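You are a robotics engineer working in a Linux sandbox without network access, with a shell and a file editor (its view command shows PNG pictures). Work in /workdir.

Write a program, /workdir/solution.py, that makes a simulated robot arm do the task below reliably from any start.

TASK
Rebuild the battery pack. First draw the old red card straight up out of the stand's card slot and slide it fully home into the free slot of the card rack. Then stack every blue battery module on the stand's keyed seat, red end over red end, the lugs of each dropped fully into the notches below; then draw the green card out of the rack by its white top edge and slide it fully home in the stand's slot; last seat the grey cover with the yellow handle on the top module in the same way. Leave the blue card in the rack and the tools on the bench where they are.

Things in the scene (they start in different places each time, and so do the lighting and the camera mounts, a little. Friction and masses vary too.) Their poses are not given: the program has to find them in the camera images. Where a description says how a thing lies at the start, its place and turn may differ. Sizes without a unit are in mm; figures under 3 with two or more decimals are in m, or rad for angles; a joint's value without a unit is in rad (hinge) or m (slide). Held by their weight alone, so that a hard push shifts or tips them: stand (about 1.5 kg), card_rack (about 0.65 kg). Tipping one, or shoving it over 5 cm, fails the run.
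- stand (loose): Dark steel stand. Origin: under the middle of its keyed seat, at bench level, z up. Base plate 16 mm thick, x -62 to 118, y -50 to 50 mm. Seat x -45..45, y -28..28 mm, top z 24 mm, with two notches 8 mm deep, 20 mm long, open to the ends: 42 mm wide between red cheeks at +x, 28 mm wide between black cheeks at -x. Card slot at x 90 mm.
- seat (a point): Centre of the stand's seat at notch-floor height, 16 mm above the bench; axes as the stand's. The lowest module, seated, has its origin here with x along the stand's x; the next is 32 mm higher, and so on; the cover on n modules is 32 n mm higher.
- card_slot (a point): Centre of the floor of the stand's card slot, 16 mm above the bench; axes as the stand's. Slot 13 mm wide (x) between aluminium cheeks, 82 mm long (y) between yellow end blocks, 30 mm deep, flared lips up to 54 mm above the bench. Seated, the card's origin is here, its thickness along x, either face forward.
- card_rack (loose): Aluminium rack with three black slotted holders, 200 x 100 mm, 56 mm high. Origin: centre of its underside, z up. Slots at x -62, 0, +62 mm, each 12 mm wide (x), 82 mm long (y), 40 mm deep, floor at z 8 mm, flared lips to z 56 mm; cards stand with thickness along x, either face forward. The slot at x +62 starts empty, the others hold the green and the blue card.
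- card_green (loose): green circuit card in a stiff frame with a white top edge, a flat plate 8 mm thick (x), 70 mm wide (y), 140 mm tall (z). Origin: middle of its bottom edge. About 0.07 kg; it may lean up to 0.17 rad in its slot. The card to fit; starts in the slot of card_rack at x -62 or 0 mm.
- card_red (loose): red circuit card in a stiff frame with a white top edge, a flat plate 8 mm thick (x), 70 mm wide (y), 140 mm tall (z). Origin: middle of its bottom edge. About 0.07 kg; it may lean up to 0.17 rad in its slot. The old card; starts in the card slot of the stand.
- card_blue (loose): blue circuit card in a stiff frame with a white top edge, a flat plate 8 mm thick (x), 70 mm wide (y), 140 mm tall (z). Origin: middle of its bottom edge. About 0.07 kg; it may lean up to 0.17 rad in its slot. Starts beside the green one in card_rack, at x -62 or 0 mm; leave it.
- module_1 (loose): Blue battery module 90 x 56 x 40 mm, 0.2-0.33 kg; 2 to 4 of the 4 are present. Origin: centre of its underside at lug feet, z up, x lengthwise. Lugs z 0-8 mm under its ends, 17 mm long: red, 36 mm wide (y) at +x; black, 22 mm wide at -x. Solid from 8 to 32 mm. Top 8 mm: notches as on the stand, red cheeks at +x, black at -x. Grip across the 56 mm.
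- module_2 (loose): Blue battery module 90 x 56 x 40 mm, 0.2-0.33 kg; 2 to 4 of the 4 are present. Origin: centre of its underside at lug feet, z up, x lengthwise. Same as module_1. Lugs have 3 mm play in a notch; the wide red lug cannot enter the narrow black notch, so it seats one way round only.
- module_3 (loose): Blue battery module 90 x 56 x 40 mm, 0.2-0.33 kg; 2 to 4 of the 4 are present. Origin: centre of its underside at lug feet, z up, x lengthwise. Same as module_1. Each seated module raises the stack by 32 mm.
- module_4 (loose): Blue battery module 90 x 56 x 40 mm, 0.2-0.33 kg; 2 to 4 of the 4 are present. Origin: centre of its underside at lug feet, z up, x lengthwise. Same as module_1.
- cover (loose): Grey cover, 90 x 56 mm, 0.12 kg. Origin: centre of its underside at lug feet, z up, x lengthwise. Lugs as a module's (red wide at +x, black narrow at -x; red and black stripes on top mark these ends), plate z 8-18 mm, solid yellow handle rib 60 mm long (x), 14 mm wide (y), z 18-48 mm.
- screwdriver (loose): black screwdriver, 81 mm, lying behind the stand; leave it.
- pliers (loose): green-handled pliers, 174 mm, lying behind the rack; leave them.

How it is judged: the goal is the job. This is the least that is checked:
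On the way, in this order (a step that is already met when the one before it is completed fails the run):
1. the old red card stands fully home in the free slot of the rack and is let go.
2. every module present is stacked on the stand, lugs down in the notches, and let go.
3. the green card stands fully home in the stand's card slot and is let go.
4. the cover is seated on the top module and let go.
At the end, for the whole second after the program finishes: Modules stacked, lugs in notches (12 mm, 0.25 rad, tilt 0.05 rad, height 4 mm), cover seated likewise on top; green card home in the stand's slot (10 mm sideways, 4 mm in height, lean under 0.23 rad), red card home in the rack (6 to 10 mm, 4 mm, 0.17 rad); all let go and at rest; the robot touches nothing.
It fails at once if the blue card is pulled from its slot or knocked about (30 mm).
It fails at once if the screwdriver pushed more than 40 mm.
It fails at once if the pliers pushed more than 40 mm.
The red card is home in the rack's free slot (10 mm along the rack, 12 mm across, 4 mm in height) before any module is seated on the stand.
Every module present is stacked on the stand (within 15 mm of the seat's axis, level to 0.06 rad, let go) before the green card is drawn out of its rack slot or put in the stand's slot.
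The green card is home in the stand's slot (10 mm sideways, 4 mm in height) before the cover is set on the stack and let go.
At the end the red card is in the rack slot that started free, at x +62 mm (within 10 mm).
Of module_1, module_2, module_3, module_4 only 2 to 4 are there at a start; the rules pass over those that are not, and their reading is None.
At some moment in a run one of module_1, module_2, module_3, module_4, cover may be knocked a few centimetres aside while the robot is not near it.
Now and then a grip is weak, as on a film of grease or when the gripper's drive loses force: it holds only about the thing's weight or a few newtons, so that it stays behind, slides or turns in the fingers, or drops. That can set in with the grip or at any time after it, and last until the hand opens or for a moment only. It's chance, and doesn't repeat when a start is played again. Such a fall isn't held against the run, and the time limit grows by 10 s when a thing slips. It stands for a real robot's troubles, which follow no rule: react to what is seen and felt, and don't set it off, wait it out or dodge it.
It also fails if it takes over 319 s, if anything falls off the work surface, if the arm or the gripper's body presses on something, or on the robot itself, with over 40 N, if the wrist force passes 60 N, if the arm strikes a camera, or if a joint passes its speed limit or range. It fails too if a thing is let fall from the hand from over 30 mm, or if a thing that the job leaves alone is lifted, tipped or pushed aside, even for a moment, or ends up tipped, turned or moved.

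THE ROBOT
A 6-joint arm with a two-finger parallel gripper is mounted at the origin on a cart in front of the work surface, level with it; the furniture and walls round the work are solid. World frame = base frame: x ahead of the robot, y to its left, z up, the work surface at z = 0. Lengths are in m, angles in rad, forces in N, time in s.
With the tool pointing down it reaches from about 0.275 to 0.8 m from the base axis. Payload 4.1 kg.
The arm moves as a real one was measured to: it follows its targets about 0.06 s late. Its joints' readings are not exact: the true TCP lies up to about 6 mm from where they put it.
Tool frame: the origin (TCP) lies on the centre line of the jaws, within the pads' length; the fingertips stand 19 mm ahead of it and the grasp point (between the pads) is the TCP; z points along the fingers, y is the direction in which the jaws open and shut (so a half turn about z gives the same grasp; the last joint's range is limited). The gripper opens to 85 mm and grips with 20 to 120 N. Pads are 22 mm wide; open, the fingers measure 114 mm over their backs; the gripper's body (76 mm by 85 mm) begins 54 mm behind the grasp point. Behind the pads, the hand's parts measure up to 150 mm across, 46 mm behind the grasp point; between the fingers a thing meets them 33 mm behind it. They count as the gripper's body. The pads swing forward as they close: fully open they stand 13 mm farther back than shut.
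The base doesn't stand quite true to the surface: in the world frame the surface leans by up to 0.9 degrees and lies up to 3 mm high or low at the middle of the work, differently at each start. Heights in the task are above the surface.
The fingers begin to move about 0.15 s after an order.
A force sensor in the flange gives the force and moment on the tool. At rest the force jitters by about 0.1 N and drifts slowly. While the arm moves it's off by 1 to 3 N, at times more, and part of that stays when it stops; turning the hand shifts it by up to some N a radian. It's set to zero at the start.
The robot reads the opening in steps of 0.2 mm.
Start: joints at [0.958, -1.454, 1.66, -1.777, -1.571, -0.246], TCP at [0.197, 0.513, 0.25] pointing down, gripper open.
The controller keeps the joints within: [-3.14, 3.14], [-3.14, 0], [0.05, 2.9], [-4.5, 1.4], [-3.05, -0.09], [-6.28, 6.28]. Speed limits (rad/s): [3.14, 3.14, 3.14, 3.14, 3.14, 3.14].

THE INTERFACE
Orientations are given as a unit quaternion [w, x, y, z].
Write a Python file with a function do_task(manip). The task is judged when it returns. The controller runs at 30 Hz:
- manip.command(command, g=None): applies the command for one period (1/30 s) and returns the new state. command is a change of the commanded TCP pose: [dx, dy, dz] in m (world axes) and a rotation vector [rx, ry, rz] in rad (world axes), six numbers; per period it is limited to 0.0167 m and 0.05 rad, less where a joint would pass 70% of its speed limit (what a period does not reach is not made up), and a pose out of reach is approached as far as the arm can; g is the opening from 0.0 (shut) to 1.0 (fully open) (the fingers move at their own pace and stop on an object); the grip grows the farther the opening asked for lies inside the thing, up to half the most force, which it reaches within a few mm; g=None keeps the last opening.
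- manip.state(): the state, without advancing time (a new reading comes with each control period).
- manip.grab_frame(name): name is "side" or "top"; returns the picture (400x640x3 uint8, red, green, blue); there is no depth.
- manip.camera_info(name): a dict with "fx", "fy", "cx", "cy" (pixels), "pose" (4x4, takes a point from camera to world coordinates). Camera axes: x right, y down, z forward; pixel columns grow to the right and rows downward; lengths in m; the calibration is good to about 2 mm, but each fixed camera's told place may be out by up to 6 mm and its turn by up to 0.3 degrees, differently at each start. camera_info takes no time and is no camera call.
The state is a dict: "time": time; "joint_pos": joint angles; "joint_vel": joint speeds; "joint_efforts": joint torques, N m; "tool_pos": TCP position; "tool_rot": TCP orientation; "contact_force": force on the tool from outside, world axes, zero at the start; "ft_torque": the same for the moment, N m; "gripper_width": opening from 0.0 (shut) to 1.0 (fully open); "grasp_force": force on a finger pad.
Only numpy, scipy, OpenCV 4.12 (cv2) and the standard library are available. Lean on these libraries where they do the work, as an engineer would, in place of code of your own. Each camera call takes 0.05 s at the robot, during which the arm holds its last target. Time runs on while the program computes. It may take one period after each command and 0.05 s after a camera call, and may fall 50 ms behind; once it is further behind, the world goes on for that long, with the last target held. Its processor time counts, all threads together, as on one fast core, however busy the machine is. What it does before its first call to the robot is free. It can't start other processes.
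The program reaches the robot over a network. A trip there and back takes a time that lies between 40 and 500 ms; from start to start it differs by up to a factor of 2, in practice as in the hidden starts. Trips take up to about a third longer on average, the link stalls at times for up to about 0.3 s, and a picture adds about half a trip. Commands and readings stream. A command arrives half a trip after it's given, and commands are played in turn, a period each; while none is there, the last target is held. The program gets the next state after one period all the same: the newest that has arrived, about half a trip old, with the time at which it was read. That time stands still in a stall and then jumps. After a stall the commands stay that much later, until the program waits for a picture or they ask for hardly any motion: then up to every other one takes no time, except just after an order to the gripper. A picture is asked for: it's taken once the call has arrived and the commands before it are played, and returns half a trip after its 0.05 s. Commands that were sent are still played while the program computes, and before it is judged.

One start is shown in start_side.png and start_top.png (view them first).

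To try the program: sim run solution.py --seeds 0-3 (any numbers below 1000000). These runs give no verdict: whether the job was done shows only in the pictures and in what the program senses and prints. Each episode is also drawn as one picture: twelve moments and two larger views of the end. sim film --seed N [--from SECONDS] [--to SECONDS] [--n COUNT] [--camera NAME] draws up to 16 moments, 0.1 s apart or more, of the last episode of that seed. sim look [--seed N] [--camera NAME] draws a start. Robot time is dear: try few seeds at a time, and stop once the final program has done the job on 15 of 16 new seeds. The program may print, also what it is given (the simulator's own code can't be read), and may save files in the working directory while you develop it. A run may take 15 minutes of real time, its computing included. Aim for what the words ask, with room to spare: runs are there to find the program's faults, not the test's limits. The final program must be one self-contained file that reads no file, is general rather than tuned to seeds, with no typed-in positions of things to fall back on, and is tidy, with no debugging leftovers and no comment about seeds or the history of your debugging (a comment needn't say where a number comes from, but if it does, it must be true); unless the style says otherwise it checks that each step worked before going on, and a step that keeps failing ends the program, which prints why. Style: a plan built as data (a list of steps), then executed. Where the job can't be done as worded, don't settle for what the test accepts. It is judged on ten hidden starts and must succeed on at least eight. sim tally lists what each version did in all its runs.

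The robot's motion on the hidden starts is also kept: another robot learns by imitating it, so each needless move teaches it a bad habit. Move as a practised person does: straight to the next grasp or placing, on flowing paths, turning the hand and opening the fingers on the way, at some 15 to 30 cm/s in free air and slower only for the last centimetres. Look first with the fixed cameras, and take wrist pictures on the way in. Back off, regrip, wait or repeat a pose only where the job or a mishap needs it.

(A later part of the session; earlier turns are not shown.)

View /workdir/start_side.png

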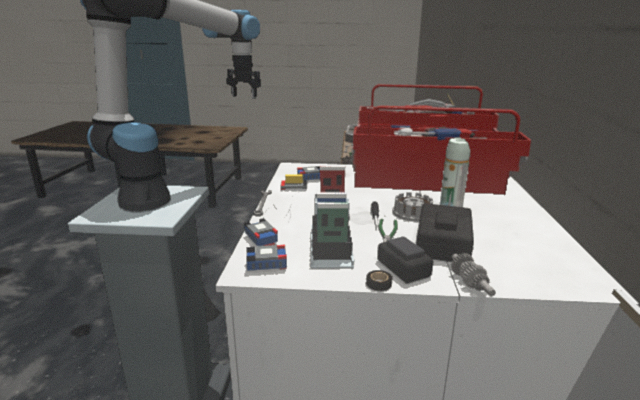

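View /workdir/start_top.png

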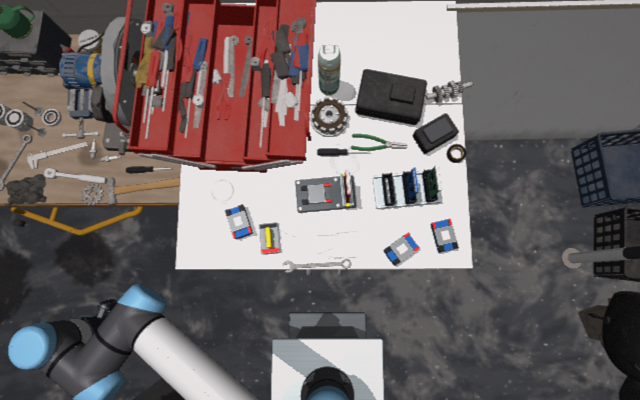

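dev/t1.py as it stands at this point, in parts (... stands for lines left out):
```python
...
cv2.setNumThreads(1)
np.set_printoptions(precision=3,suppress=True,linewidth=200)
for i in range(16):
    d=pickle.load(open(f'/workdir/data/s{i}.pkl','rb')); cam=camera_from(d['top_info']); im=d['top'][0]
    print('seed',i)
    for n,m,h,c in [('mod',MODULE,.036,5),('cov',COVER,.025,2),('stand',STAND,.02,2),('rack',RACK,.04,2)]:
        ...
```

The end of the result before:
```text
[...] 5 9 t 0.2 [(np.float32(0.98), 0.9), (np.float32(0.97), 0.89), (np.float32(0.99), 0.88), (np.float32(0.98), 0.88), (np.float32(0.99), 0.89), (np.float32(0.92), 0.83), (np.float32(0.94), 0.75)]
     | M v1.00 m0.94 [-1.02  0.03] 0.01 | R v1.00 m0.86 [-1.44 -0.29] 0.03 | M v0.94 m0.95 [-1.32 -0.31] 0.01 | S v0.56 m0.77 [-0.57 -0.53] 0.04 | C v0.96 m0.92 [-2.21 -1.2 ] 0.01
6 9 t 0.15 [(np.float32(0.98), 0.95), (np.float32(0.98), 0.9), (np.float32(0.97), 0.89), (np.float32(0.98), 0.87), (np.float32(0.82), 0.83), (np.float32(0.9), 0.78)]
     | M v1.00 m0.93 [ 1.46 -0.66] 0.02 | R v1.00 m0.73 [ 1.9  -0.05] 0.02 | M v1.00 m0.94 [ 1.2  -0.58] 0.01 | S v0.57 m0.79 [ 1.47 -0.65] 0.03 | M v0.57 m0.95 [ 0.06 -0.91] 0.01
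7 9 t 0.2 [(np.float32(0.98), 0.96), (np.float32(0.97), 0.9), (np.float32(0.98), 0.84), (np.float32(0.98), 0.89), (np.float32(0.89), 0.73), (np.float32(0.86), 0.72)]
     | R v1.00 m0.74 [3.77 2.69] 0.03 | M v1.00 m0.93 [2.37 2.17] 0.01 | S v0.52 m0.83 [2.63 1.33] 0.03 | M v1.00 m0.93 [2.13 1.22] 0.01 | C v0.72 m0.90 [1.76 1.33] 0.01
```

```bash
cd /workdir; cat > dev/t7.py <<'E'
import pickle,time,sys,glob
sys.path.insert(0,'/workdir/dev')
from part1 import *
np.set_printoptions(precision=2,suppress=True,linewidth=200)
OBS=pickle.load(open(sys.argv[1] if len(sys.argv)>1 else '/tmp/obs.pkl','rb'))
SP=np.r_[[.003]*3,[.0025]*3,[.003]*3,[.0025]*3,.002,.007,.007,[.0025]*5]
names='q1 q2 q3 q4 q5 ftop fside ktop kside capz bandz capx capy'.split()
SG=np.r_[[.01]*5,.004,.004,.02,.01,.003,.003,.0005,.0005]
def resid(g,th,o):
    def cam(i,d,f,k): return Camera(np.array([i['fx'],i['fy']])*(1+f),np.array([i['cx'],i['cy']]),i['pose']@transform(d[:3],d[3:]),k)
    t,s=cam(o[0],th[:6],g[5],g[7]),cam(o[1],th[6:12],g[6],g[8]);pl=transform((.5,0,th[12]),(*th[13:15],0));out=[]
    for ob in o[2]:
        if ob[0]=='obj': out.append((ob[4]-s.project(t.hit(ob[2],pl,ob[3])))/(.2 if ob[1] in'MC' else .5))
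        else:
            W=arm_frames(ob[1]+np.r_[g[:5]+th[15:],0])[5]
            out.append((ob[2]-(t.project(apply(W,[g[11],g[12],-.05+g[9]])) if ob[0]=='cap' else s.project(apply(W,[0,0,.1+g[10]]))))/.2)
    return np.array(out)
n=len(SG);N=len(OBS);m=len(SP)
def f(z): return np.concatenate([z]+[resid(z[:n]*SG,z[n+m*k:n+m*k+m]*SP,o).ravel() for k,o in enumerate(OBS)])
z=np.zeros(n+m*N)
for it in range(3):
    r=f(z);J=np.zeros((len(r),len(z)));J[:len(z)]=np.eye(len(z));row=len(z)
    for k,o in enumerate(OBS):
        idx=np.r_[:n,n+m*k:n+m*k+m];zz=z[idx];S=np.r_[SG,SP]
        fn=lambda v:resid((v*S)[:n],(v*S)[n:],o).ravel();r0=fn(zz)
        J[row:row+len(r0),idx]=np.array([(fn(zz+.01*e)-r0)/.01 for e in np.eye(len(zz))]).T;row+=len(r0)
    w=np.ones(len(r))
    if it: w[len(z):]=1/(1+(r[len(z):]/2.5)**2)
    C=np.linalg.inv(J.T@(J*w[:,None]));z-=C@(J.T@(w*r))
for i,nm in enumerate(names): print(nm,round(z[i]*SG[i]*1e3,2),'+-',round(np.sqrt(C[i,i])*SG[i]*1e3,2))
Z=z[n:].reshape(N,m);print('rms/prior',np.sqrt((Z**2).mean(0)));print('explained',np.sqrt(1-np.diag(C)[n:].reshape(N,m).mean(0)))
print(Z*SP*1e3)
R={}
for k,o in enumerate(OBS):
    for ob,r in zip(o[2],resid(z[:n]*SG,Z[k]*SP,o)): R.setdefault(ob[0]+(ob[1] if ob[0]=='obj' else ''),[]).append(r)
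for k,v in R.items(): print(k,len(v),np.mean(v,0),np.std(v,0))
E
export OMP_NUM_THREADS=1 OPENBLAS_NUM_THREADS=1; python3 dev/t7.py
```

```text
q1 -6.14 +- 1.19
q2 -1.05 +- 1.54
q3 3.61 +- 1.94
q4 -11.97 +- 4.41
q5 -3.81 +- 3.82
ftop -1.41 +- 2.09
fside -2.61 +- 1.64
ktop 2.69 +- 9.96
kside -0.5 +- 6.86
capz 3.15 +- 1.65
bandz -1.31 +- 0.92
capx 0.18 +- 0.45
capy 0.27 +- 0.45
rms/prior [0.54 0.85 0.88 0.69 0.65 0.91 0.48 0.61 0.64 1.05 0.86 0.65 1.04 0.98 0.62 0.33 0.5  0.18 0.17 0.23]
explained [0.86 0.87 0.86 0.82 0.81 0.83 0.81 0.89 0.71 0.94 0.84 0.79 0.78 0.93 0.55 0.8  0.69 0.67 0.27 0.35]
[[-0.99  0.44 -4.34  2.03  1.18 -2.36  1.3   1.32  2.39 -1.38  2.52  1.18 -3.04  3.75 -0.93 -1.38 -1.03 -0.58  0.15  0.08]
 [-2.37  1.6   1.83  1.08 -1.4   1.14 -1.36  1.02 -1.77  5.54 -1.78 -0.39 -3.53  1.92 -9.99  0.26 -1.29 -0.02  0.17 -0.17]
 [-0.74  2.35  2.19 -1.66  1.4  -2.36 -1.19 -1.43 -1.1  -2.79  1.13  2.44 -0.54 10.87 -1.68  0.81 -0.31 -0.61  0.39  0.73]
 [-1.97 -2.92 -0.28 -3.17  1.21  0.65  1.92  0.87 -1.36  0.84  2.32 -1.42  0.9  13.16 -1.23  1.04 -1.74  0.22 -0.74  0.58]
 [ 0.09  0.92  2.81  0.88 -1.77  1.2  -0.11  3.77 -3.44  1.04 -2.49  0.34  2.54  3.97  4.45  0.66  1.03 -0.27  0.43 -1.08]
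 [ 0.76  1.99  1.49 -1.54 -0.42 -3.46 -1.99 -1.4  -0.75 -2.05  2.08 -2.5   1.19  6.66 -2.08 -0.46  1.83  0.38 -0.44 -0.57]
 [ 1.88 -4.31 -3.71  1.41 -0.08 -3.81 -0.7  -2.13  2.11 -2.66  2.93 -0.16  1.97 -1.88  4.77 -1.01  1.46  0.68 -0.21  0.43]
 [ 2.49 -3.46 -2.06  0.71  3.34 -0.73 -1.84 -0.69  0.77  1.33 -1.18 -2.29  0.27  0.36 -0.74 -0.3  -0.02  0.44 -0.5  -0.23]]
band 40 [0.01 0.  ] [0.62 0.49]
cap 31 [ 0. -0.] [0.36 0.44]
objR 4 [-0.12 -0.27] [0.25 0.53]
objM 16 [-0.19 -0.12] [0.58 0.31]
objS 7 [0.94 0.32] [0.64 0.61]
objC 4 [-0.01  0.36] [1.45 0.63]
```

```bash
cd /workdir; python3 - <<'E'
s=open('dev/part1.py').read()
# --- models get coarse blocks for clearance
s=s.replace('''    def __init__(self, boxes):
        self.bounds''','''    def __init__(self, boxes, blocks=None):
        self.bounds''')
s=s.replace('''        self.paints = sorted(''','''        whole = np.c_[self.low, self.high].reshape(1, 6)
        self.blocks = (whole if blocks is None else np.array(blocks) * MM)[:, self.CORNERS]
        self.paints = sorted(''')
s=s.replace('''"""Painted boxes (x0, x1, y0, y1, z0, z1, paint). Each paint has one colour for each way it faces."""''',
'''"""Painted boxes (x0, x1, y0, y1, z0, z1, paint), and the coarser blocks that the hand keeps clear of.

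    A paint has one label, and so one colour, for each of the six ways in which it can face.
    """''')
s=s.replace('''(-30, 30, -7, 7, 18.1, 48, 'yellow')])''','''(-30, 30, -7, 7, 18.1, 48, 'yellow')],
              blocks=[(-45, 45, -28, 28, 0, 18), (-30, 30, -7, 7, 18, 48)])''')
s=s.replace('''16, 46, 'cheek', 'yellow')])''','''16, 46, 'cheek', 'yellow')],
              blocks=[(-62, 118, -50, 50, 0, 18), (-45, 45, -28, 28, 16, 24), (73, 107, -49, 49, 16, 54)])''')
s=s.replace('''CARD_ABOVE_SLOT = {colour: card_model(colour, 40) for colour in CARD}
''','''ABOVE_SLOT = {model: card_model(colour, 40) for colour, model in CARD.items()}


@cache
def hand_model(opening_mm):
    """The gripper in the hand frame: the tool frame turned over, so that z points up."""
    half, swing = opening_mm / 2, 13 * (opening_mm / 85) ** 2
    boxes = [*mirrored(-11, 11, half, half + 14.5, swing - 19, 25, 'holder'), *mirrored(-15, 15, half, half + 25, 25, 46, 'holder'),
             (-19, 19, -63 - .28 * half, 63 + .28 * half, 46, 100, 'holder'), (-38, 38, -43, 43, 54, 160, 'holder')]
    return Model(boxes, blocks=[box[:6] for box in boxes])
''')
a=s.index('    def hit(self');b=s.index('FINE = 4')
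s=s[:a]+'''    def hit(self, pixel, height):
        """The point at the given height that is seen at the pixel."""
        flat = (pixel - self.centre) / self.focal
        ray = self.pose[:3, :3] @ np.r_[flat / (1 + self.barrel * flat @ flat), 1]
        return self.pose[:3, 3] + ray * (height - self.pose[2, 3]) / ray[2]

    def depth(self, point):
        return (point - self.pose[:3, 3]) @ self.pose[:3, 2]


@dataclass
class View:
    """A picture, its camera, and the pixels at which something else is in the way."""
    image: np.ndarray
    camera: Camera
    hidden: np.ndarray


'''+s[b:]
a=s.index('def share_in_view');b=s.index('CELL, MAP_SHAPE')
s=s[:a]+'''def share_in_view(parts, camera, hidden):
    corner, size, window = window_round(parts, camera, 1, hidden.shape)
    inside = render(parts, camera, corner, size)[::FINE, ::FINE] > 0
    return (inside & ~hidden[window]).sum() / max(inside.sum(), 1)


def best_shift(view, parts, reach):
    """Whole-pixel shift, within reach, at which the parts match the picture best."""
    corner, size, window = window_round(parts, view.camera, 1, view.image.shape)
    labels = render(parts, view.camera, corner, size)
    mask = ((labels[FINE // 2::FINE, FINE // 2::FINE] > 0) & ~view.hidden[window]).astype(np.float32)
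    area = cv2.getRectSubPix(view.image, (size[0] + 2 * reach, size[1] + 2 * reach), tuple(corner + (np.array(size) - 1) / 2))
    scores = cv2.matchTemplate(opponent(area), opponent(coloured(labels, rough_colours(parts))), cv2.TM_CCOEFF_NORMED, mask=mask)
    return np.array(cv2.minMaxLoc(np.nan_to_num(scores, posinf=0))[3]) - reach


class Patch:
    """The piece of a view round some parts, for comparing with their rendering."""

    def __init__(self, view, parts):
        self.camera = view.camera
        self.corner, self.size, window = window_round(parts, view.camera, 6, view.image.shape)
        self.seen = blur(view.image[window].astype(np.float32), .6)
        self.free = ~view.hidden[window]
        self.rough = rough_colours(parts)
        self.cell = np.arange(self.size[1] * FINE)[:, None] // FINE * self.size[0] + np.arange(self.size[0] * FINE) // FINE
        self.trust = np.ones(self.free.shape, np.float32)
        self.match = 0.

    def labels(self, parts):
        return render(parts, self.camera, self.corner, self.size)

    def compare(self, parts):
        """Estimates the faces' colours and the background; returns those colours, the error picture and its weights."""
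        labels, shape, pixels = self.labels(parts), self.free.shape, self.free.size
        used = np.union1d([0, 1], np.flatnonzero(np.bincount(labels.ravel())))
        index = np.zeros(256, int)
        index[used] = np.arange(len(used))
        share = np.bincount((self.cell * len(used) + index[labels]).ravel(), minlength=pixels * len(used))
        share = blur(share.reshape(*shape, -1).astype(np.float32) / FINE ** 2, .75)
        outside, faces, used = share[..., 0], share[..., 1:], used[1:]
        weight = self.free * cv2.dilate((outside < .5).astype(np.float32), np.ones((3, 3))) * (.25 + .75 * (1 - outside) ** 4)
        if weight.sum() < 20:
            self.match = 0.
            return self.rough, np.zeros_like(self.seen), weight
        clear = (outside > .93) * self.free + np.float32(1e-4)
        ground = blur(self.seen * clear[..., None], 1.2) / blur(clear, 1.2)[..., None]
        own = self.seen - outside[..., None] * ground
        weighted = (faces * (weight * self.trust)[..., None]).reshape(pixels, -1).T
        colours = self.rough.copy()
        colours[used] = np.linalg.solve(weighted @ faces.reshape(pixels, -1) + .05 * np.eye(len(used)),
                                        weighted @ own.reshape(pixels, 3) + .05 * self.rough[used])
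        colours[0] = np.average(ground, (0, 1), weight * outside + 1e-6)
        error = own - faces @ colours[used]
        miss = np.linalg.norm(error, axis=-1)
        self.trust = 1 / (1 + (miss / max(20, 2.5 * np.median(miss[weight > 0]))) ** 2)
        a, b = [(c - np.average(c, (0, 1), weight)) * np.sqrt(weight)[..., None]
                for c in (opponent(self.seen), opponent(faces @ self.rough[used] + outside[..., None] * ground))]
        self.match = float((a * b).sum() / np.sqrt((a * a).sum() * (b * b).sum() + 1e-9))
        return colours, error, weight * self.trust


def match(view, parts):
    """Correlation of the picture with the parts in their rough colours."""
    patch = Patch(view, parts)
    patch.compare(parts)
    return patch.match


def fit(views, build, steps, start=None, rounds=8):
    """Adjusts x until the parts build(x) look as in the views; returns x and the worst view's match."""
    steps = np.array(steps, float)
    x = np.zeros(len(steps)) if start is None else np.array(start, float)
    patches = [Patch(view, build(x)) for view in views]
    for _ in range(rounds):
        normal, pull = 1000 * np.eye(len(x)), np.zeros(len(x))
        for patch in patches:
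            colours, error, weight = patch.compare(build(x))
            slopes = np.stack([(coloured(patch.labels(build(x + d)), colours) - coloured(patch.labels(build(x - d)), colours)).ravel() / 2
                               for d in np.diag(steps)])
            weighted = slopes * np.repeat(weight, 3)
            normal += weighted @ slopes.T
            pull += weighted @ error.ravel()
        move = np.linalg.solve(normal, pull)
        x += np.clip(1.3 * move, -2, 2) * steps
        if np.abs(move).max() < .06:
            break
    return x, min(patch.match for patch in patches)


'''+s[b:]
s=s.replace("from dataclasses import dataclass","from dataclasses import dataclass, field").replace("from scipy.spatial.transform import Rotation","from scipy.spatial import ConvexHull\nfrom scipy.spatial.transform import Rotation")
s=s.replace("CAP_TOP, BAND_TOP, BAND_BOTTOM = 56, -54.4, -100 ","CAP_TOP, BAND_TOP, BAND_BOTTOM = 53, -53.1, -98.7 ")
open('solution.py','w').write(s)
E
cat >> solution.py <<'E'


# ---------------------------------------------------------------- calibration

JOINT_OFFSETS = np.array([-6.1, -1., 3.6, -12., -3.8, 0.]) * 1e-3       # measured from pictures of the wrist
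TURN_OVER = transform(rotvec=(np.pi, 0, 0))


class Calibration:
    """Kalman filter over the errors of the two cameras, the bench and the joints.

    Everything is expressed in the bench frame: the world frame shifted and tilted onto the surface.
    """
    SPREAD = np.r_[np.tile([2.5e-3] * 3 + [2.3e-3] * 3 + [2e-3], 2), 2e-3, 7e-3, 7e-3, [1.5e-3] * 6]
    PIVOT = transform((.5, 0, 0))

    def __init__(self, manip):
        self.told = {name: manip.camera_info(name) for name in ('top', 'side')}
        self.errors = np.zeros(len(self.SPREAD))
        self.covariance = np.diag(self.SPREAD ** 2)

    def world(self):
        """Pose of the world frame."""
        lift, roll, pitch = self.errors[14:17]
        return self.PIVOT @ transform((0, 0, lift), (roll, pitch, 0)) @ inverse(self.PIVOT)

    def camera(self, name):
        told, errors = self.told[name], self.errors[:7] if name == 'top' else self.errors[7:14]
        return Camera(np.array([told['fx'], told['fy']]) * (1 + errors[6]), np.array([told['cx'], told['cy']]),
                      self.world() @ np.asarray(told['pose']) @ transform(errors[:3], errors[3:6]))

    def frames(self, joints):
        """The arm's true frames at the given joint readings."""
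        return self.world() @ np.array(arm_frames(joints + JOINT_OFFSETS + self.errors[17:]))

    def hand(self, joints):
        return self.frames(joints)[6] @ TURN_OVER

    def command_for(self, hand):
        """The pose that the controller must be given to bring the hand to this one."""
        joints = arm_joints(hand[:3, 3], heading(hand))
        return arm_frames(joints)[6] @ inverse(self.frames(joints)[6]) @ hand

    def update(self, residual, noise):
        """Takes in a measurement, given as a function that should return zero, unless it is implausible."""
        errors, miss, slopes = self.errors, np.atleast_1d(residual()), []
        for nudge in 1e-5 * np.eye(len(errors)):
            self.errors = errors + nudge
            slopes.append((np.atleast_1d(residual()) - miss) / 1e-5)
        self.errors, slopes = errors, np.array(slopes).T
        information = np.linalg.inv(slopes @ self.covariance @ slopes.T + noise ** 2 * np.eye(len(miss)))
        if miss @ information @ miss < 25:
            gain = self.covariance @ slopes.T @ information
            self.errors = errors - gain @ miss
            self.covariance = self.covariance - gain @ slopes @ self.covariance

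    def see_wrist(self, name, image, joints):
        """Measures the cap from above, or the band from the side. Returns whether it was seen."""
        camera, wrist, rgb = self.camera(name), self.frames(joints)[5], image.astype(np.float32)
        if name == 'top':
            mark, shift = (0, 0, -.05), outline_shift(blur(rgb[..., 0] - rgb[..., 2], .5), *cap_outline(camera, wrist), 10)
        else:
            mark, shift = (0, 0, .1), outline_shift(blur(rgb.mean(2), .6), *band_outline(camera, wrist), 8)
        if shift is not None:
            pixel = camera.project(apply(wrist, mark)) + shift
            self.update(lambda: self.camera(name).project(apply(self.frames(joints)[5], mark)) - pixel, .2)
        return shift is not None

    def see_from_both(self, top_pixel, side_pixel, height, noise):
        self.update(lambda: self.camera('side').project(self.camera('top').hit(top_pixel, height)) - side_pixel, noise)


# ---------------------------------------------------------------- the scene

class Mishap(Exception):
    """Something went wrong that another try can mend."""


class Failure(Exception):
    """The job cannot go on."""


@dataclass(frozen=True)
class Grip:
    height: float       # of the grasp point above the thing's origin
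    turn: float         # of the hand's x axis from the thing's
    width: float        # of the thing between the pads
    openings: tuple     # to come in with, the preferred one first


GRIPS = {MODULE: Grip(25 * MM, 0, 56 * MM, (74 * MM, 68 * MM, 63 * MM)),
         COVER: Grip(42 * MM, 0, 14 * MM, (36 * MM, 26 * MM)),
         **{model: Grip(130 * MM, np.pi / 2, 8 * MM, (30 * MM, 20 * MM)) for model in CARD.values()}}
SEAT = transform((0, 0, 16 * MM))
STAND_SLOT = transform((90 * MM, 0, 16 * MM))
RACK_SLOTS = [transform((x * MM, 0, 8 * MM)) for x in (-62, 0, 62)]
STACK_PITCH = transform((0, 0, 32 * MM))
GOOD_MATCH = .8
FLAT_STEPS = (MM, MM, .02)


@dataclass(eq=False)
class Thing:
    name: str
    model: Model
    pose: np.ndarray
    holder: 'Thing' = None      # the stand or the rack, while the thing is on or in it
    lost: bool = False          # it is no longer at its pose

    @property
    def is_card(self):
        return self.model in ABOVE_SLOT

    @property
    def centre(self):
        return apply(self.pose, self.model.centre)

    def part(self, pose=None):
        model = ABOVE_SLOT[self.model] if self.is_card and self.holder else self.model
        return model, self.pose if pose is None else pose


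def slide(x):
    """The flat motion (x, y, yaw)."""
    return transform((x[0], x[1], 0), (0, 0, x[2]))


def footprints(model, pose, margin=0.):
    """For each of the model's blocks: its rectangle from above (in mm, for OpenCV), its bottom and its top."""
    result = []
    for corners in apply(pose, model.blocks):
        centre, size, angle = cv2.minAreaRect((corners[:, :2] / MM).astype(np.float32))
        result.append(((centre, tuple(np.add(size, 2 * margin / MM)), angle), corners[:, 2].min(), corners[:, 2].max()))
    return result


class Scene:
    """What is where, kept up to date from the cameras."""

    def __init__(self, arm):
        self.arm, self.calibration = arm, arm.calibration
        self.things, self.pictures = [], {}
        self.held = None
        self.wrist_seen = set()

    # -- pictures

    def look(self, *names):
        """Takes pictures, and calibrates on the wrist in them."""
        for name in names:
            self.pictures[name] = self.arm.picture(name)
        before = self.calibration.camera('top')
        self.wrist_seen |= {name for name in names if self.calibration.see_wrist(name, self.pictures[name], self.arm.joints)}
        self.follow_camera(before)

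    def follow_camera(self, before):
        """Shifts the things so that they stay where the top camera saw them, after its calibration has changed."""
        after = self.calibration.camera('top')
        for thing in self.things:
            old = thing.centre + np.array([[0, 0, 0], [.05, 0, 0]])
            new = np.array([after.hit(before.project(point), point[2]) for point in old])
            turn = np.arctan2(*(new[1] - new[0])[1::-1])
            thing.pose = transform(new[0], (0, 0, turn)) @ transform(-old[0]) @ thing.pose

    def hidden(self, camera, group, joints):
        """The pixels at which the arm, or a thing nearer than the group, blocks the camera's view."""
        mask = np.zeros(self.pictures['top'].shape[:2], np.uint8)
        frames = self.calibration.frames(joints)
        origin, axis = frames[:, :3, 3], frames[:, :3, 2]
        for ends in [(origin[2], origin[3]), (origin[3] - .03 * axis[3], origin[4]), (origin[4] - .03 * axis[4], origin[5]),
                     (origin[5] - .03 * axis[5], origin[5] + .14 * axis[5])]:
            thickness = int(.105 * camera.focal[0] / min(camera.depth(end) for end in ends))
            cv2.line(mask, *np.rint(camera.project(ends)).astype(int).tolist(), 1, thickness)
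        nearest = min(camera.depth(thing.centre) for thing in group)
        blocks = [apply(frames[6] @ TURN_OVER, hand_model(round(self.arm.width / MM)).blocks)]
        blocks += [apply(thing.pose, thing.model.blocks) for thing in self.things
                   if thing not in group and not thing.lost and camera.depth(thing.centre) < nearest]
        for pixels in camera.project(np.vstack(blocks)):
            cv2.fillConvexPoly(mask, cv2.convexHull(np.rint(pixels).astype(np.int32)), 1)
        return cv2.dilate(mask, np.ones((3, 3), np.uint8)) > 0

    def view(self, name, group):
        camera = self.calibration.camera(name)
        return View(self.pictures[name], camera, self.hidden(camera, group, self.arm.joints))

    def visible(self, name, thing, hand=None):
        """The share of the thing that a camera sees now, or would see with the hand at another pose."""
        joints = self.arm.joints if hand is None else arm_joints(hand[:3, 3], heading(hand))
        camera = self.calibration.camera(name)
        return share_in_view([thing.part()], camera, self.hidden(camera, [thing], joints))

    def contents(self, holder):
        return [thing for thing in self.things if thing.holder is holder]

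    def assembly(self, holder, camera):
        """A thing with all that it holds, in the order in which to paint them."""
        return [holder, *sorted(self.contents(holder), key=lambda thing: -camera.depth(thing.centre))]

    # -- the first look

    def survey(self):
        self.look('top', 'side')
        self.stand, self.rack = self.find_fixtures()
        self.modules = self.find_loose('module', MODULE, 7)
        covers = self.find_loose('cover', COVER, 2)
        if not 2 <= len(self.modules) <= 4 or len(covers) != 1:
            raise Failure(f'found {len(self.modules)} modules and {len(covers)} covers')
        self.cover = covers[0]
        for thing in sorted([*self.modules, self.cover], key=lambda thing: -self.visible('side', thing)):
            self.pair_cameras(thing, .2)
        self.tell_green_from_blue()
        for thing in (self.stand, self.rack):
            self.pair_cameras(thing, .5)

    def candidates(self, model, count):
        """Poses on the bench at which the top picture resembles the model, the likeliest first."""
        found = search(self.pictures['top'], self.calibration.camera('top'), model, .6 * model.high[2], count)
        return [slide(place) @ transform((*-model.centre[:2], 0)) for score, *place in found if score > .5]

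    def find_fixtures(self):
        fixtures = []
        for name, model, cards in [('stand', STAND, {'red': STAND_SLOT}), ('rack', RACK, dict(zip(('green', 'blue'), RACK_SLOTS)))]:
            poses = self.candidates(model, 1)
            if not poses:
                raise Failure(f'the {name} is not to be seen')
            holder = Thing(name, model, poses[0])
            self.things += [holder] + [Thing(colour + ' card', CARD[colour], poses[0] @ slot, holder) for colour, slot in cards.items()]
            group = self.assembly(holder, self.calibration.camera('top'))
            view, turned = self.view('top', group), poses[0] @ slide((0, 0, np.pi)) @ inverse(poses[0])
            self.shift(holder, max([np.eye(4), turned], key=lambda T: match(view, [t.part(T @ t.pose) for t in group])))
            if not self.track(holder, .7):
                raise Failure(f'the {name} does not look as it should')
            fixtures.append(holder)
        self.red, self.green, self.blue = [thing for thing in self.things if thing.is_card]
        return fixtures

    def find_loose(self, name, model, count):
        found = []
        for pose in self.candidates(model, count):
            thing = Thing(f'{name} {len(found) + 1}' if model is MODULE else name, model, pose)
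            if self.track(thing, .87) and not self.is_taken(thing):
                found.append(thing)
                self.things.append(thing)
        return found

    def is_taken(self, thing):
        """Whether another thing is already known to be where this one seems to be."""
        camera = self.calibration.camera('top')
        return any(np.linalg.norm(camera.hit(camera.project(thing.centre), other.centre[2]) - other.centre) < 20 * MM
                   for other in self.things if other is not thing and other.model is thing.model and not other.lost and other.holder is None)

    def tell_green_from_blue(self):
        cards = [self.green, self.blue]
        view = self.view('side', [self.rack, *cards])

        def likeness(poses):
            parts = sorted([card.part(pose) for card, pose in zip(cards, poses)], key=lambda part: -view.camera.depth(part[1][:3, 3]))
            return match(view, parts)

        poses = [card.pose for card in cards]
        self.green.pose, self.blue.pose = max([poses, poses[::-1]], key=likeness)

    def pair_cameras(self, thing, noise):
        """Calibrates on a thing that has been placed from above, by finding it from the side as well."""
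        group = self.assembly(thing, self.calibration.camera('side'))
        view, top = self.view('side', group), self.calibration.camera('top')
        across = view.camera.pose[:3, :2]

        def build(x):
            return [t.part(transform(across @ x) @ t.pose) for t in group]

        if share_in_view(build([0, 0]), view.camera, view.hidden) > .55:
            start = best_shift(view, build([0, 0]), 9) * view.camera.depth(thing.centre) / view.camera.focal
            x, quality = fit([view], build, (MM, MM), start)
            if quality > (.85 if thing.model in GRIPS else .72):
                self.calibration.see_from_both(top.project(thing.centre), view.camera.project(thing.centre + across @ x), thing.centre[2], noise)
                self.follow_camera(top)

    # -- keeping track

    def shift(self, thing, motion):
        for member in [thing, *self.contents(thing)]:
            member.pose = motion @ member.pose

    def track(self, thing, good=GOOD_MATCH):
        """Refits the thing, with all that it holds, in the top picture. Returns whether it was found."""
        group = self.assembly(thing, self.calibration.camera('top'))

        def motion(x):
            return transform(thing.centre) @ slide(x) @ transform(-thing.centre)

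        x, quality = fit([self.view('top', group)], lambda x: [t.part(motion(x) @ t.pose) for t in group], FLAT_STEPS)
        if quality > good:
            self.shift(thing, motion(x))
        return quality > good

    def still_there(self, thing):
        """Whether the side picture shows the thing at its pose."""
        x, quality = fit([self.view('side', [thing])], lambda x: [thing.part(thing.pose @ slide(x))], FLAT_STEPS)
        return quality > GOOD_MATCH and np.hypot(x[0], x[1]) < 5 * MM and abs(x[2]) < .1

    def track_card(self, card):
        """Refits the lean of a card in its slot, its place along the slot and its height. Returns whether it was found."""
        def pose(x):
            return card.pose @ transform((0, x[1], x[2] + 15 * MM), (0, x[0], 0)) @ transform((0, 0, -15 * MM))

        def score(lean):
            return match(top, build((lean, 0, 0)))

        def build(x):
            return [t.part(pose(x) if t is card else None) for t in group]

        group = self.assembly(card.holder, self.calibration.camera('top'))
        top, side = self.view('top', group), self.view('side', [card])
        lean = fit([top], lambda x: build((x[0], 0, 0)), [.01], [max(np.linspace(-.15, .15, 7), key=score)])[0][0]
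        x, quality = fit([side], lambda x: [card.part(pose((lean, *x)))], (MM, MM))
        card.pose = pose((lean, *x))
        return quality > .6

    def refresh(self):
        """Brings all that the top picture shows up to date, and marks what has left its place as lost."""
        loose = [thing for thing in self.things if thing.model in (MODULE, COVER) and thing.holder is None]
        stack = sorted((thing for thing in self.contents(self.stand) if not thing.is_card), key=lambda thing: thing.pose[2, 3])
        for thing in loose + stack[-1:]:
            if thing is not self.held and not thing.lost and self.visible('top', thing) > .75 and not self.track(thing):
                thing.lost, thing.holder = True, None
        for thing in loose:
            if thing.lost:
                self.find_again(thing)

    def find_again(self, thing):
        """Searches the top picture for a lost module or cover."""
        last = thing.pose
        for pose in sorted(self.candidates(thing.model, 7), key=lambda pose: np.linalg.norm(pose[:2, 3] - last[:2, 3])):
            thing.pose = pose
            if not self.is_taken(thing) and self.track(thing, .85) and not self.is_taken(thing):
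                thing.lost = False
                return True
        thing.pose = last
        return False

    def in_hand(self, thing, hold):
        """Checks from the side how the held thing has slid and turned between the pads.

        hold is its pose in the hand; returns the pose seen, or None if the thing is not to be made out.
        """
        hand = self.arm.hand
        thing.pose = hand @ hold
        view = self.view('side', [thing])

        def held(x):
            return transform((x[2] if thing.is_card else 0, 0, x[0]), (0, x[1], 0)) @ hold

        def build(x):
            return [thing.part(hand @ held(x))]

        steps = (MM, .01, MM) if thing.is_card else (MM, .02)
        x, quality = fit([view], build, steps)
        return (held(x), x, quality)

    # -- clearances

    def obstacles(self, margin, without=()):
        return [block for thing in self.things if thing not in without and not thing.lost
                for block in footprints(thing.model, thing.pose, margin)]


def clear_height(obstacles, load, hand):
    """The lowest height at which a hand with this load, a list of (model, pose in the hand), is above the obstacles."""
    lowest = -np.inf
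    for model, pose in load:
        for rectangle, bottom, _ in footprints(model, hand @ pose):
            under = [top for other, _, top in obstacles if cv2.rotatedRectangleIntersection(rectangle, other)[0]]
            lowest = max(lowest, max(under, default=0.) + hand[2, 3] - bottom)
    return lowest


# ---------------------------------------------------------------- moving the arm

TRAVEL, RISE, DESCEND, INSERT, CREEP = .28, .16, .11, .05, .012      # m/s
TURN_SPEED = 1.35               # rad/s
BLEND = np.hanning(15)[1:-1] / np.hanning(15).sum()
LEAD = 1.3 * MM                 # how far the target may run ahead of the arm while feeling: this bounds the force
TOUCH_FORCE, BUMP_FORCE = 5., 16.
FULL_OPENING = 85 * MM


def raised(pose, height):
    return transform((0, 0, height)) @ pose


def at_height(pose, z):
    return raised(pose, z - pose[2, 3])


def coordinates(pose, near_yaw):
    """(x, y, z, yaw, tilt about x, tilt about y) of a hand pose, with the yaw unwrapped to near_yaw."""
    axis = np.cross([0, 0, 1], pose[:3, 2])
    tilt = axis * np.arccos(min(pose[2, 2], 1)) / max(np.linalg.norm(axis), 1e-12)
    yaw = heading(transform(rotvec=-tilt) @ pose)
    return np.r_[pose[:3, 3], near_yaw + wrap(yaw - near_yaw), tilt[:2]]


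def pose_from(c):
    return transform(c[:3], (c[4], c[5], 0)) @ transform(rotvec=(0, 0, c[3]))


class Arm:
    """Smooth and guarded moves. Poses given and returned are true hand poses in the bench frame."""

    def __init__(self, manip):
        self.manip, self.calibration = manip, Calibration(manip)
        self.state = manip.state()
        self.target = self.reading()
        self.gripped = None         # the width of what is being carried

    def reading(self):
        pose = transform(self.state['tool_pos'], Rotation.from_quat(self.state['tool_rot'], scalar_first=True).as_rotvec())
        return coordinates(pose @ TURN_OVER, self.joints[0] - self.joints[5])

    @property
    def joints(self):
        return np.asarray(self.state['joint_pos'])

    @property
    def hand(self):
        return self.calibration.hand(self.joints)

    @property
    def goal(self):
        """Where the hand will come to rest."""
        commanded = pose_from(self.target)
        joints = arm_joints(self.target[:3], self.target[3])
        return self.calibration.frames(joints)[6] @ inverse(arm_frames(joints)[6]) @ commanded

    @property
    def width(self):
        return self.state['gripper_width'] * FULL_OPENING

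    @property
    def force(self):
        return np.asarray(self.state['contact_force'])

    def picture(self, name):
        image = self.manip.grab_frame(name)
        self.state = self.manip.state()
        return image

    def send(self, target, opening=None):
        turn = Rotation.from_matrix(pose_from(target)[:3, :3] @ pose_from(self.target)[:3, :3].T).as_rotvec()
        self.state = self.manip.command(np.r_[target[:3] - self.target[:3], turn],
                                        None if opening is None else float(np.clip(opening / FULL_OPENING, 0, 1)))
        self.target = np.array(target)

    def wait_for(self, condition, seconds):
        for _ in range(int(seconds / PERIOD)):
            if condition():
                return True
            self.send(self.target)
        return condition()

    def set_opening(self, opening):
        self.send(self.target, opening)

    def slipped_out(self):
        return self.gripped is not None and self.width < self.gripped - 3 * MM

    def move(self, *legs, opening=None, limit=BUMP_FORCE):
        """Goes through the legs, each (pose, speed), with rounded corners. The fingers are set after the first leg."""
        knots, times = [self.target], [0.]
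        for pose, speed in legs:
            knots.append(coordinates(self.calibration.command_for(pose), knots[-1][3]))
            step = knots[-1] - knots[-2]
            times.append(times[-1] + max(np.linalg.norm(step[:3]) / speed, np.linalg.norm(step[3:]) / TURN_SPEED, 1e-3))
        clock = np.arange(2 - len(BLEND), np.ceil(times[-1] / PERIOD) + len(BLEND)) * PERIOD
        path = np.array([np.convolve(np.interp(clock, times, values), BLEND, 'valid') for values in np.transpose(knots)]).T
        start_force = np.linalg.norm(self.force)
        for tick, target in enumerate(path):
            velocity = target - self.target
            self.send(target, opening if tick * PERIOD >= times[1] else None)
            if np.linalg.norm(self.force) > max(limit, start_force + 5):
                self.give_way()
                raise Mishap('the hand bumped into something')
            if self.slipped_out():
                for share in (.8, .6, .4, .2):
                    self.send(self.target + share * velocity)
                raise Mishap('it slipped out of the fingers')

    def give_way(self):
        """Takes the target back to where the arm was stopped, which takes the force off."""
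        stopped = self.reading()
        while np.linalg.norm(gap := stopped[:3] - self.target[:3]) > 1e-6:
            self.send(np.r_[self.target[:3] + gap * min(1, 15 * MM / np.linalg.norm(gap)), self.target[3:]])

    def feel_down(self, depth):
        """Creeps down until something is met, by depth at most. Returns whether something was met."""
        end, free, patience = self.target[2] - depth, [self.force[2]], int((2 + 4 * depth / CREEP) / PERIOD)
        for _ in range(patience):
            reached = self.state['tool_pos'][2]
            if self.force[2] - np.median(free[-12:]) > TOUCH_FORCE:
                self.send(np.r_[self.target[:2], max(reached, self.target[2]), self.target[3:]])
                return True
            if self.slipped_out():
                raise Mishap('it slipped out of the fingers')
            if reached < end + .3 * MM:
                return False
            free.append(self.force[2])
            z = min(self.target[2], max(self.target[2] - CREEP * PERIOD, reached - LEAD, end))
            self.send(np.r_[self.target[:2], z, self.target[3:]])
        return True


# ---------------------------------------------------------------- the job

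SIDE_MARGIN, HEADROOM = 14 * MM, 24 * MM
TRIES = 5
NOTCH_DEPTH = 8 * MM


@dataclass
class Step:
    """Bring the thing to its place, a pose in the holder's frame; a stacked thing goes onto the one below."""
    thing: Thing
    holder: Thing
    place: np.ndarray
    below: Thing = None
    tries: int = field(default=0, compare=False)

    def __str__(self):
        return f'{self.thing.name} to the {self.holder.name}'

    def goal(self):
        return self.holder.pose @ self.place if self.below is None else self.below.pose @ STACK_PITCH

    def is_done(self):
        if self.thing.lost or self.thing.holder is not self.holder:
            return False
        x, y, z = np.abs(apply(inverse(self.goal()), self.thing.pose[:3, 3]))
        return z < 3.5 * MM and x < 5 * MM and y < (9 if self.thing.is_card else 5) * MM


def make_plan(scene):
    """Modules near the stand go first, while the stack is still too low to be in the hand's way."""
    modules = sorted(scene.modules, key=lambda module: np.linalg.norm(module.centre - scene.stand.centre))
    plan = [Step(scene.red, scene.rack, RACK_SLOTS[2])]
    plan += [Step(module, scene.stand, SEAT, below) for module, below in zip(modules, [None, *modules])]
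    plan += [Step(scene.green, scene.stand, STAND_SLOT), Step(scene.cover, scene.stand, SEAT, modules[-1])]
    return plan


class Job:
    def __init__(self, manip):
        self.arm = Arm(manip)
        self.scene = Scene(self.arm)
        self.hold = None        # the held thing's pose in the hand
        self.plan = []

    def run(self):
        self.scene.survey()
        self.plan = make_plan(self.scene)
        while True:
            step = self.next_step()
            if step is None:
                self.inspect(self.scene.cover)
                if self.next_step() is None:
                    return
                continue
            step.tries += 1
            if step.tries > TRIES:
                raise Failure(f'{step} went wrong {TRIES} times')
            try:
                self.transfer(step)
            except Mishap as mishap:
                print(f'{self.arm.state["time"]:.1f} s, {step}: {mishap}')
                self.let_go_after_mishap()

    def next_step(self):
        return next((step for step in self.plan if not step.is_done()), None)

    def transfer(self, step):
        if step.thing.lost:
            self.recover(step.thing)
        self.approach(step)
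        if self.next_step() is not step:
            raise Mishap('an earlier step has come undone')
        self.grasp(step)
        self.carry(step)
        if step.thing.is_card:
            self.insert(step)
        else:
            self.seat(step)
        self.release(step)

    # -- paths

    def load(self, opening):
        held = self.scene.held
        return [(hand_model(round(opening / MM)), np.eye(4))] + ([(held.model, self.hold)] if held else [])

    def route(self, goal, opening, yaw=None):
        """Legs of the lowest arch from the hand to above the goal that clears everything, and down to the goal."""
        start = coordinates(self.arm.goal, self.arm.target[3])
        end = coordinates(goal, start[3] if yaw is None else yaw)
        obstacles = self.scene.obstacles(SIDE_MARGIN, [self.scene.held])
        shares = np.linspace(0, 1, 4 + int(np.linalg.norm(end[:2] - start[:2]) / .02 + abs(end[3] - start[3]) / .3))
        stations = start + shares[:, None] * (end - start)
        load = self.load(max(opening, self.arm.width))
        heights = np.array([clear_height(obstacles, load, pose_from(c)) + HEADROOM for c in stations])
        heights[[0, -1]] = np.maximum(heights[[0, -1]], [start[2], end[2]])
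        outline = ConvexHull(np.c_[np.r_[shares, 0, 1], np.r_[heights, -1, -1]]).vertices
        stations[:, 2] = heights
        arch = stations[np.sort(outline[outline < len(shares)])]
        legs = [(pose_from(arch[0]), RISE)]
        for a, b in zip(arch, arch[1:]):
            legs += [(pose_from((a + b) / 2), TRAVEL), (pose_from(b), TRAVEL)]
        return legs + [(goal, RISE)]

    def above(self, hand, opening):
        """The lowest pose over this one to which the hand can travel freely."""
        height = clear_height(self.scene.obstacles(SIDE_MARGIN, [self.scene.held]), self.load(opening), hand) + HEADROOM
        return at_height(hand, max(height, hand[2, 3]))

    # -- picking up

    def grasp_pose(self, step):
        """The hand pose, the opening and whether there is room for them, turning the wrist as little as possible."""
        thing, grip = step.thing, GRIPS[step.thing.model]
        pose, spread = thing.pose, 0.
        if thing.is_card:
            top = apply(inverse(thing.holder.pose), apply(pose, (0, 0, grip.height)))
            slot = min([STAND_SLOT] if thing.holder is self.scene.stand else RACK_SLOTS, key=lambda slot: abs(slot[0, 3] - top[0]))
            pose = thing.holder.pose @ transform((slot[0, 3], top[1], top[2] - grip.height))
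            spread = 2 * abs(top[0] - slot[0, 3])
        turn = wrap(heading(step.goal()) - heading(pose))
        if thing.is_card:
            turn = wrap(2 * turn) / 2
        yaws = heading(pose) + grip.turn + np.pi * np.arange(-3, 4)
        yaw = min(yaws[(np.abs(yaws) < 5.2) & (np.abs(yaws + turn) < 5.6)], key=lambda yaw: abs(yaw - self.arm.target[3]))
        centred = pose @ transform((0, 0, grip.height), (0, 0, yaw - heading(pose)))
        obstacles = self.scene.obstacles(3 * MM, [thing])
        for shift in (0, 10, -10, 20, -20):
            hand = centred @ transform((shift * MM, 0, 0))
            for opening in np.minimum(np.add(grip.openings, spread), FULL_OPENING):
                if clear_height(obstacles, self.load(opening), hand) < hand[2, 3] - 2 * MM:
                    return hand, yaw, opening, True
        return centred, yaw, opening, False

    def approach(self, step):
        """Goes as near to the thing as a camera can still see it, and makes sure that it is there."""
        scene, thing = self.scene, step.thing
        hand, yaw, opening, _ = self.grasp_pose(step)
        back = self.arm.goal[:2, 3] - hand[:2, 3]
        stops = [self.above(transform((*back * distance / max(np.linalg.norm(back), MM), 0)) @ raised(hand, 45 * MM + .3 * distance), opening)
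                 for distance in ([0.] if thing.is_card else np.arange(0, .2, .02))]
        stop = next((stop for stop in stops if max(scene.visible(name, thing, stop) for name in ('top', 'side')) > .8), stops[0])
        self.arm.move(*self.route(stop, opening, yaw), opening=opening)
        scene.look('top', 'side')
        if len(scene.wrist_seen) < 2:
            raise Failure('the wrist is not to be made out in both cameras')
        scene.refresh()
        if not thing.is_card and scene.visible('top', thing) <= .75 and not scene.still_there(thing):
            thing.lost = True
        if thing.lost:
            raise Mishap('it is not where it was')

    def grasp(self, step):
        arm, thing, grip = self.arm, step.thing, GRIPS[step.thing.model]
        hand, yaw, opening, roomy = self.grasp_pose(step)
        over = self.above(hand, opening)
        legs = self.route(over, opening, yaw) if np.linalg.norm(arm.goal[:2, 3] - over[:2, 3]) > 20 * MM else [(over, RISE)]
        arm.set_opening(opening)
        if roomy:
            arm.move(*legs, (hand, DESCEND))
        else:
            arm.move(*legs)
            if arm.feel_down(over[2, 3] - hand[2, 3]):
                raise Mishap('there is no room for the fingers')
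        arm.set_opening(grip.width - 8 * MM)
        self.scene.look('top')
        self.scene.held = thing
        self.scene.refresh()
        self.pick_joints = arm.joints
        seen = inverse(arm.hand) @ thing.pose
        if thing.is_card:
            seen = inverse(arm.hand) @ hand @ transform((0, 0, -grip.height), (0, 0, -grip.turn))
        self.hold = transform((seen[0, 3], 0, seen[2, 3]), (0, 0, np.round(heading(seen) / (np.pi / 2)) * np.pi / 2))
        arm.wait_for(lambda: arm.state['grasp_force'] > 40 or arm.width < grip.width - 5 * MM, 1.)
        if abs(arm.width - grip.width) > 3.5 * MM:
            raise Mishap(f'the fingers closed to {arm.width / MM:.0f} mm')
        if arm.state['grasp_force'] < 20:
            raise Mishap('the grip is weak')
        arm.gripped, thing.holder = grip.width - MM, None

    # -- putting down

    def hand_for(self, step, offset=(0, 0, 0)):
        """The hand pose that has the held thing at its goal, shifted by an offset in the goal's frame."""
        turns = (0, np.pi) if step.thing.is_card else (0,)
        poses = [step.goal() @ transform(offset, (0, 0, turn)) @ inverse(self.hold) for turn in turns]
        return min(poses, key=lambda pose: abs(wrap(heading(pose) - self.arm.target[3])))

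    def carry(self, step):
        """Brings the thing over its goal, high enough for the side camera to check how it sits in the fingers."""
        scene, thing = self.scene, step.thing
        over = self.above(self.hand_for(step), self.arm.width)
        for lift in np.arange(0, .08, .01):
            stop = raised(over, lift)
            thing.pose = stop @ self.hold
            if scene.visible('side', thing, stop) > .4:
                break
        self.arm.move(*self.route(stop, self.arm.width))
        scene.look(*(('top', 'side') if thing.is_card else ('side',)))
        hold, x, quality = scene.in_hand(thing, self.hold)
        self.seen_in_hand = x, quality

    def insert(self, step):
        self.arm.move((self.hand_for(step, (0, 0, 55 * MM)), DESCEND), (self.hand_for(step, (0, 0, 3 * MM)), INSERT), limit=10)
        self.arm.feel_down(6 * MM)

    def seat(self, step):
        self.arm.move((self.hand_for(step, (0, 0, NOTCH_DEPTH + 2.5 * MM)), DESCEND))
        self.arm.feel_down(NOTCH_DEPTH + 5.5 * MM)

    def release(self, step):
        arm, thing, grip = self.arm, step.thing, GRIPS[step.thing.model]
        thing.pose, thing.holder = arm.hand @ self.hold, step.holder
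        arm.gripped = self.scene.held = None
        arm.set_opening(grip.width + 16 * MM)
        if not arm.wait_for(lambda: arm.width > grip.width + 2 * MM, 2.):
            raise Failure('the fingers do not open')

    # -- checking and recovering

    def inspect(self, thing):
        """Withdraws to the nearest place from which the arm leaves the top camera a view of the thing, and looks."""
        here = self.arm.goal
        places = [self.above(transform((0, side * distance, 0)) @ here, self.arm.width)
                  for distance in np.arange(.06, .4, .03) for side in (-1, 1)]
        place = next((p for p in places if self.scene.visible('top', thing, p) > .95), places[-1])
        self.arm.move(*self.route(place, self.arm.width))
        self.scene.look('top', 'side')
        self.scene.refresh()

    def let_go_after_mishap(self):
        thing = self.scene.held
        if thing:
            thing.pose, thing.lost = self.arm.hand @ self.hold, True
            self.arm.gripped = self.scene.held = None
            self.arm.set_opening(GRIPS[thing.model].openings[0])
            self.arm.wait_for(lambda: False, .5)

    def recover(self, thing):
        self.inspect(thing)
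        if thing.lost:
            raise Failure(f'the {thing.name} is not to be found')


def do_task(manip):
    for model in (MODULE, COVER, STAND, RACK):
        templates(model)
    try:
        Job(manip).run()
    except Failure as failure:
        print(f'Stopped: {failure}.')
    else:
        print('The pack is rebuilt.')
E
cat > dev/trace.py <<'E'
"""Development wrapper: runs solution.py and records what it sees and does."""
import sys, pickle, traceback, time, importlib.util
import numpy as np
spec=importlib.util.spec_from_file_location('solution','/workdir/solution.py'); S=importlib.util.module_from_spec(spec); sys.modules['solution']=S; spec.loader.exec_module(S)
np.set_printoptions(precision=1,suppress=True,linewidth=200)
class Rec:
    def __init__(s,m): s.m=m; s.log=[]; s.pics=[]; s.g=None; s.hook=None
    def command(s,c,g=None):
        if g is not None: s.g=g
        if s.hook: c,g=s.hook(c,g)
        st=s.m.command(c,g); s.log.append((np.array(c),s.g,st)); return st
    def state(s): return s.m.state()
    def camera_info(s,n): return s.m.camera_info(n)
    def grab_frame(s,n):
        im=s.m.grab_frame(n); s.pics.append((n,im,s.m.state(),len(s.log))); return im
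OBS=[]; EV=[]
def after(cls,name,fn):
    f=getattr(cls,name)
    def g(self,*a,**k):
        r=f(self,*a,**k); fn(self,r,*a,**k); return r
    setattr(cls,name,g)
def T(j): return f"{j.arm.state['time']:5.1f}"
def rel(a,b): d=S.inverse(a)@b; return np.r_[d[:3,3]*1e3,S.wrap(2*S.heading(d))*500]
def install(rec):
    up=S.Calibration.update
    def update(self,res,noise):
        m=np.atleast_1d(res()); e=self.errors; up(self,res,noise)
        c=dict(zip(res.__code__.co_freevars,[x.cell_contents for x in res.__closure__]))
        if 'mark' in c: OBS.append(('cap' if c['name']=='top' else 'band',c['joints'].copy(),c['pixel']))
        elif 'top_pixel' in c: OBS.append(('obj','M' if noise<.3 else 'S',c['top_pixel'],c['height'],c['side_pixel']))
        if self.errors is e: print('   rejected',list(c),m)
    S.Calibration.update=update
    after(S.Scene,'survey',lambda s,r:print(T(s),'survey',[(t.name,(t.pose[:2,3]*1e3).round().tolist()) for t in s.things]))
    rl=S.Job.release
    def release(j,step):
        p=j.arm.hand@j.hold; EV.append(('release',step.thing.name,j.arm.joints.copy(),j.hold.copy(),rel(step.goal(),p),getattr(j,'pick_joints',None)))
        print(T(j),'release',step.thing.name,'at',rel(step.goal(),p),'peakF',round(max(np.linalg.norm(l[2]['contact_force']) for l in rec.log[-40:]),1))
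        step.thing.put=S.inverse(j.scene.stand.pose)@p; rl(j,step)
    S.Job.release=release
    def tracked(s,r,t,*a):
        if t.holder is not None and not t.is_card and hasattr(t,'put'):
            print('        seen',t.name,r,'vs put',rel(s.stand.pose@t.put,t.pose)[[0,1,3]],'vs stand',rel(s.stand.pose,t.pose)[[0,1,3]]); EV.append(('seen',t.name,rel(s.stand.pose@t.put,t.pose)))
    after(S.Scene,'track',tracked)
    after(S.Job,'grasp',lambda j,r,st:print(T(j),'grasp',st.thing.name,'w',round(j.arm.width*1e3,1),'f',round(j.arm.state['grasp_force']),'F',j.arm.force,'hold',j.hold[:3,3]*1e3,'turn',round(S.wrap(S.heading(st.goal())-S.heading(st.thing.pose)),2)))
    after(S.Job,'carry',lambda j,r,st:print(T(j),'   in hand',j.seen_in_hand[0]*1e3,round(j.seen_in_hand[1],2)) if hasattr(j,'seen_in_hand') else None)
def do_task(manip,setup=None):
    rec=Rec(manip); install(rec)
    if setup: setup(rec)
    try: S.do_task(rec)
    except Exception: print(traceback.format_exc()[-1500:])
    finally:
        key='%06d'%int(abs(manip.camera_info('top')['pose'][0,3])*1e6); print('KEY',key)
        pickle.dump(dict(log=rec.log,pics=rec.pics,obs=OBS,ev=EV,top=manip.camera_info('top'),side=manip.camera_info('side')),open(f'/workdir/data/run_{key}.pkl','wb'))
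E
cat > dev/offline.py <<'E'
import sys,pickle,time; sys.path.insert(0,'/workdir')
import solution as S, numpy as np
np.set_printoptions(precision=1,suppress=True,linewidth=200)
class M:
    def __init__(s,d): s.d=d
    def state(s): return s.d['state']
    def camera_info(s,n): return s.d[n+'_info']
    def grab_frame(s,n): return s.d[n][0]
for m in (S.MODULE,S.COVER,S.STAND,S.RACK): S.templates(m)
for i in range(16):
    j=S.Job(M(pickle.load(open(f'/workdir/data/s{i}.pkl','rb')))); t=time.process_time(); j.scene.survey(); t=time.process_time()-t
    sc=j.scene; plan=S.make_plan(sc)
    print(i,round(t,2),len(sc.modules),'green x',round((S.inverse(sc.rack.pose)@sc.green.pose)[0,3]*1e3),round(S.heading(sc.rack.pose),2),round(S.heading(sc.stand.pose),2),[(round(j.grasp_pose(s)[2]*1e3),j.grasp_pose(s)[3]) for s in plan],sc.calibration.errors[14:17]*1e3)
E
export OMP_NUM_THREADS=1 OPENBLAS_NUM_THREADS=1; python3 dev/offline.py
```

```text
0 0.95 4 green x 0 1.62 -1.96 [(31, True), (74, True), (74, True), (74, True), (74, True), (31, True), (36, True)] [-0.7 -9.4  1.7]
1 0.45 3 green x -62 1.46 -1.21 [(30, True), (74, True), (74, True), (74, True), (30, True), (36, True)] [ 0.7 -1.9 -1.6]
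2 0.44 3 green x 1 1.3 -1.9 [(31, True), (74, True), (74, True), (74, True), (31, True), (36, True)] [ -0.4 -10.3   8.3]
3 0.39 2 green x 0 1.35 -1.51 [(30, True), (74, True), (74, True), (30, True), (36, True)] [1.8 2.2 9.9]
4 0.43 3 green x -62 1.35 -1.91 [(30, True), (74, True), (74, True), (74, True), (30, True), (36, True)] [-0.7 -2.  -6.8]
5 0.41 2 green x 1 1.29 -1.75 [(31, True), (74, True), (74, True), (31, True), (36, True)] [  1.2 -12.9   2. ]
6 0.4 4 green x 0 1.43 -1.67 [(31, True), (74, True), (74, True), (74, True), (74, True), (30, True), (36, True)] [-3.4 -3.5 -4.7]
7 0.41 4 green x -62 1.67 -1.79 [(31, True), (74, True), (74, True), (74, True), (74, True), (31, True), (36, True)] [ -1.  -10.9   2.8]
8 0.45 3 green x 0 1.45 -1.34 [(30, True), (74, True), (74, True), (74, True), (30, True), (36, True)] [ 0.7  1.9 -2.2]
9 0.41 2 green x 0 1.71 -1.35 [(31, True), (74, True), (74, True), (30, True), (36, True)] [ 0.9  5.  -4.9]
10 0.46 3 green x -62 1.67 -1.85 [(30, True), (74, True), (74, True), (74, True), (30, True), (36, True)] [-2.1 -4.3 -2. ]
11 0.45 2 green x -62 1.34 -1.95 [(30, True), (74, True), (74, True), (30, True), (36, True)] [0.3 2.6 8.2]
12 0.43 3 green x -62 1.33 -1.83 [(30, True), (74, True), (74, True), (74, True), (30, True), (36, True)] [-0.5  4.2  5.8]
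13 0.37 2 green x -62 1.27 -1.76 [(31, True), (74, True), (74, True), (30, True), (36, True)] [-0.9 -3.5 -0.9]
14 0.4 2 green x -62 1.62 -1.28 [(31, True), (74, True), (74, True), (30, True), (36, True)] [1.7 6.  2. ]
15 0.43 3 green x -62 1.43 -1.94 [(31, True), (74, True), (74, True), (74, True), (30, True), (36, True)] [ 1.6 -8.9  6. ]
```

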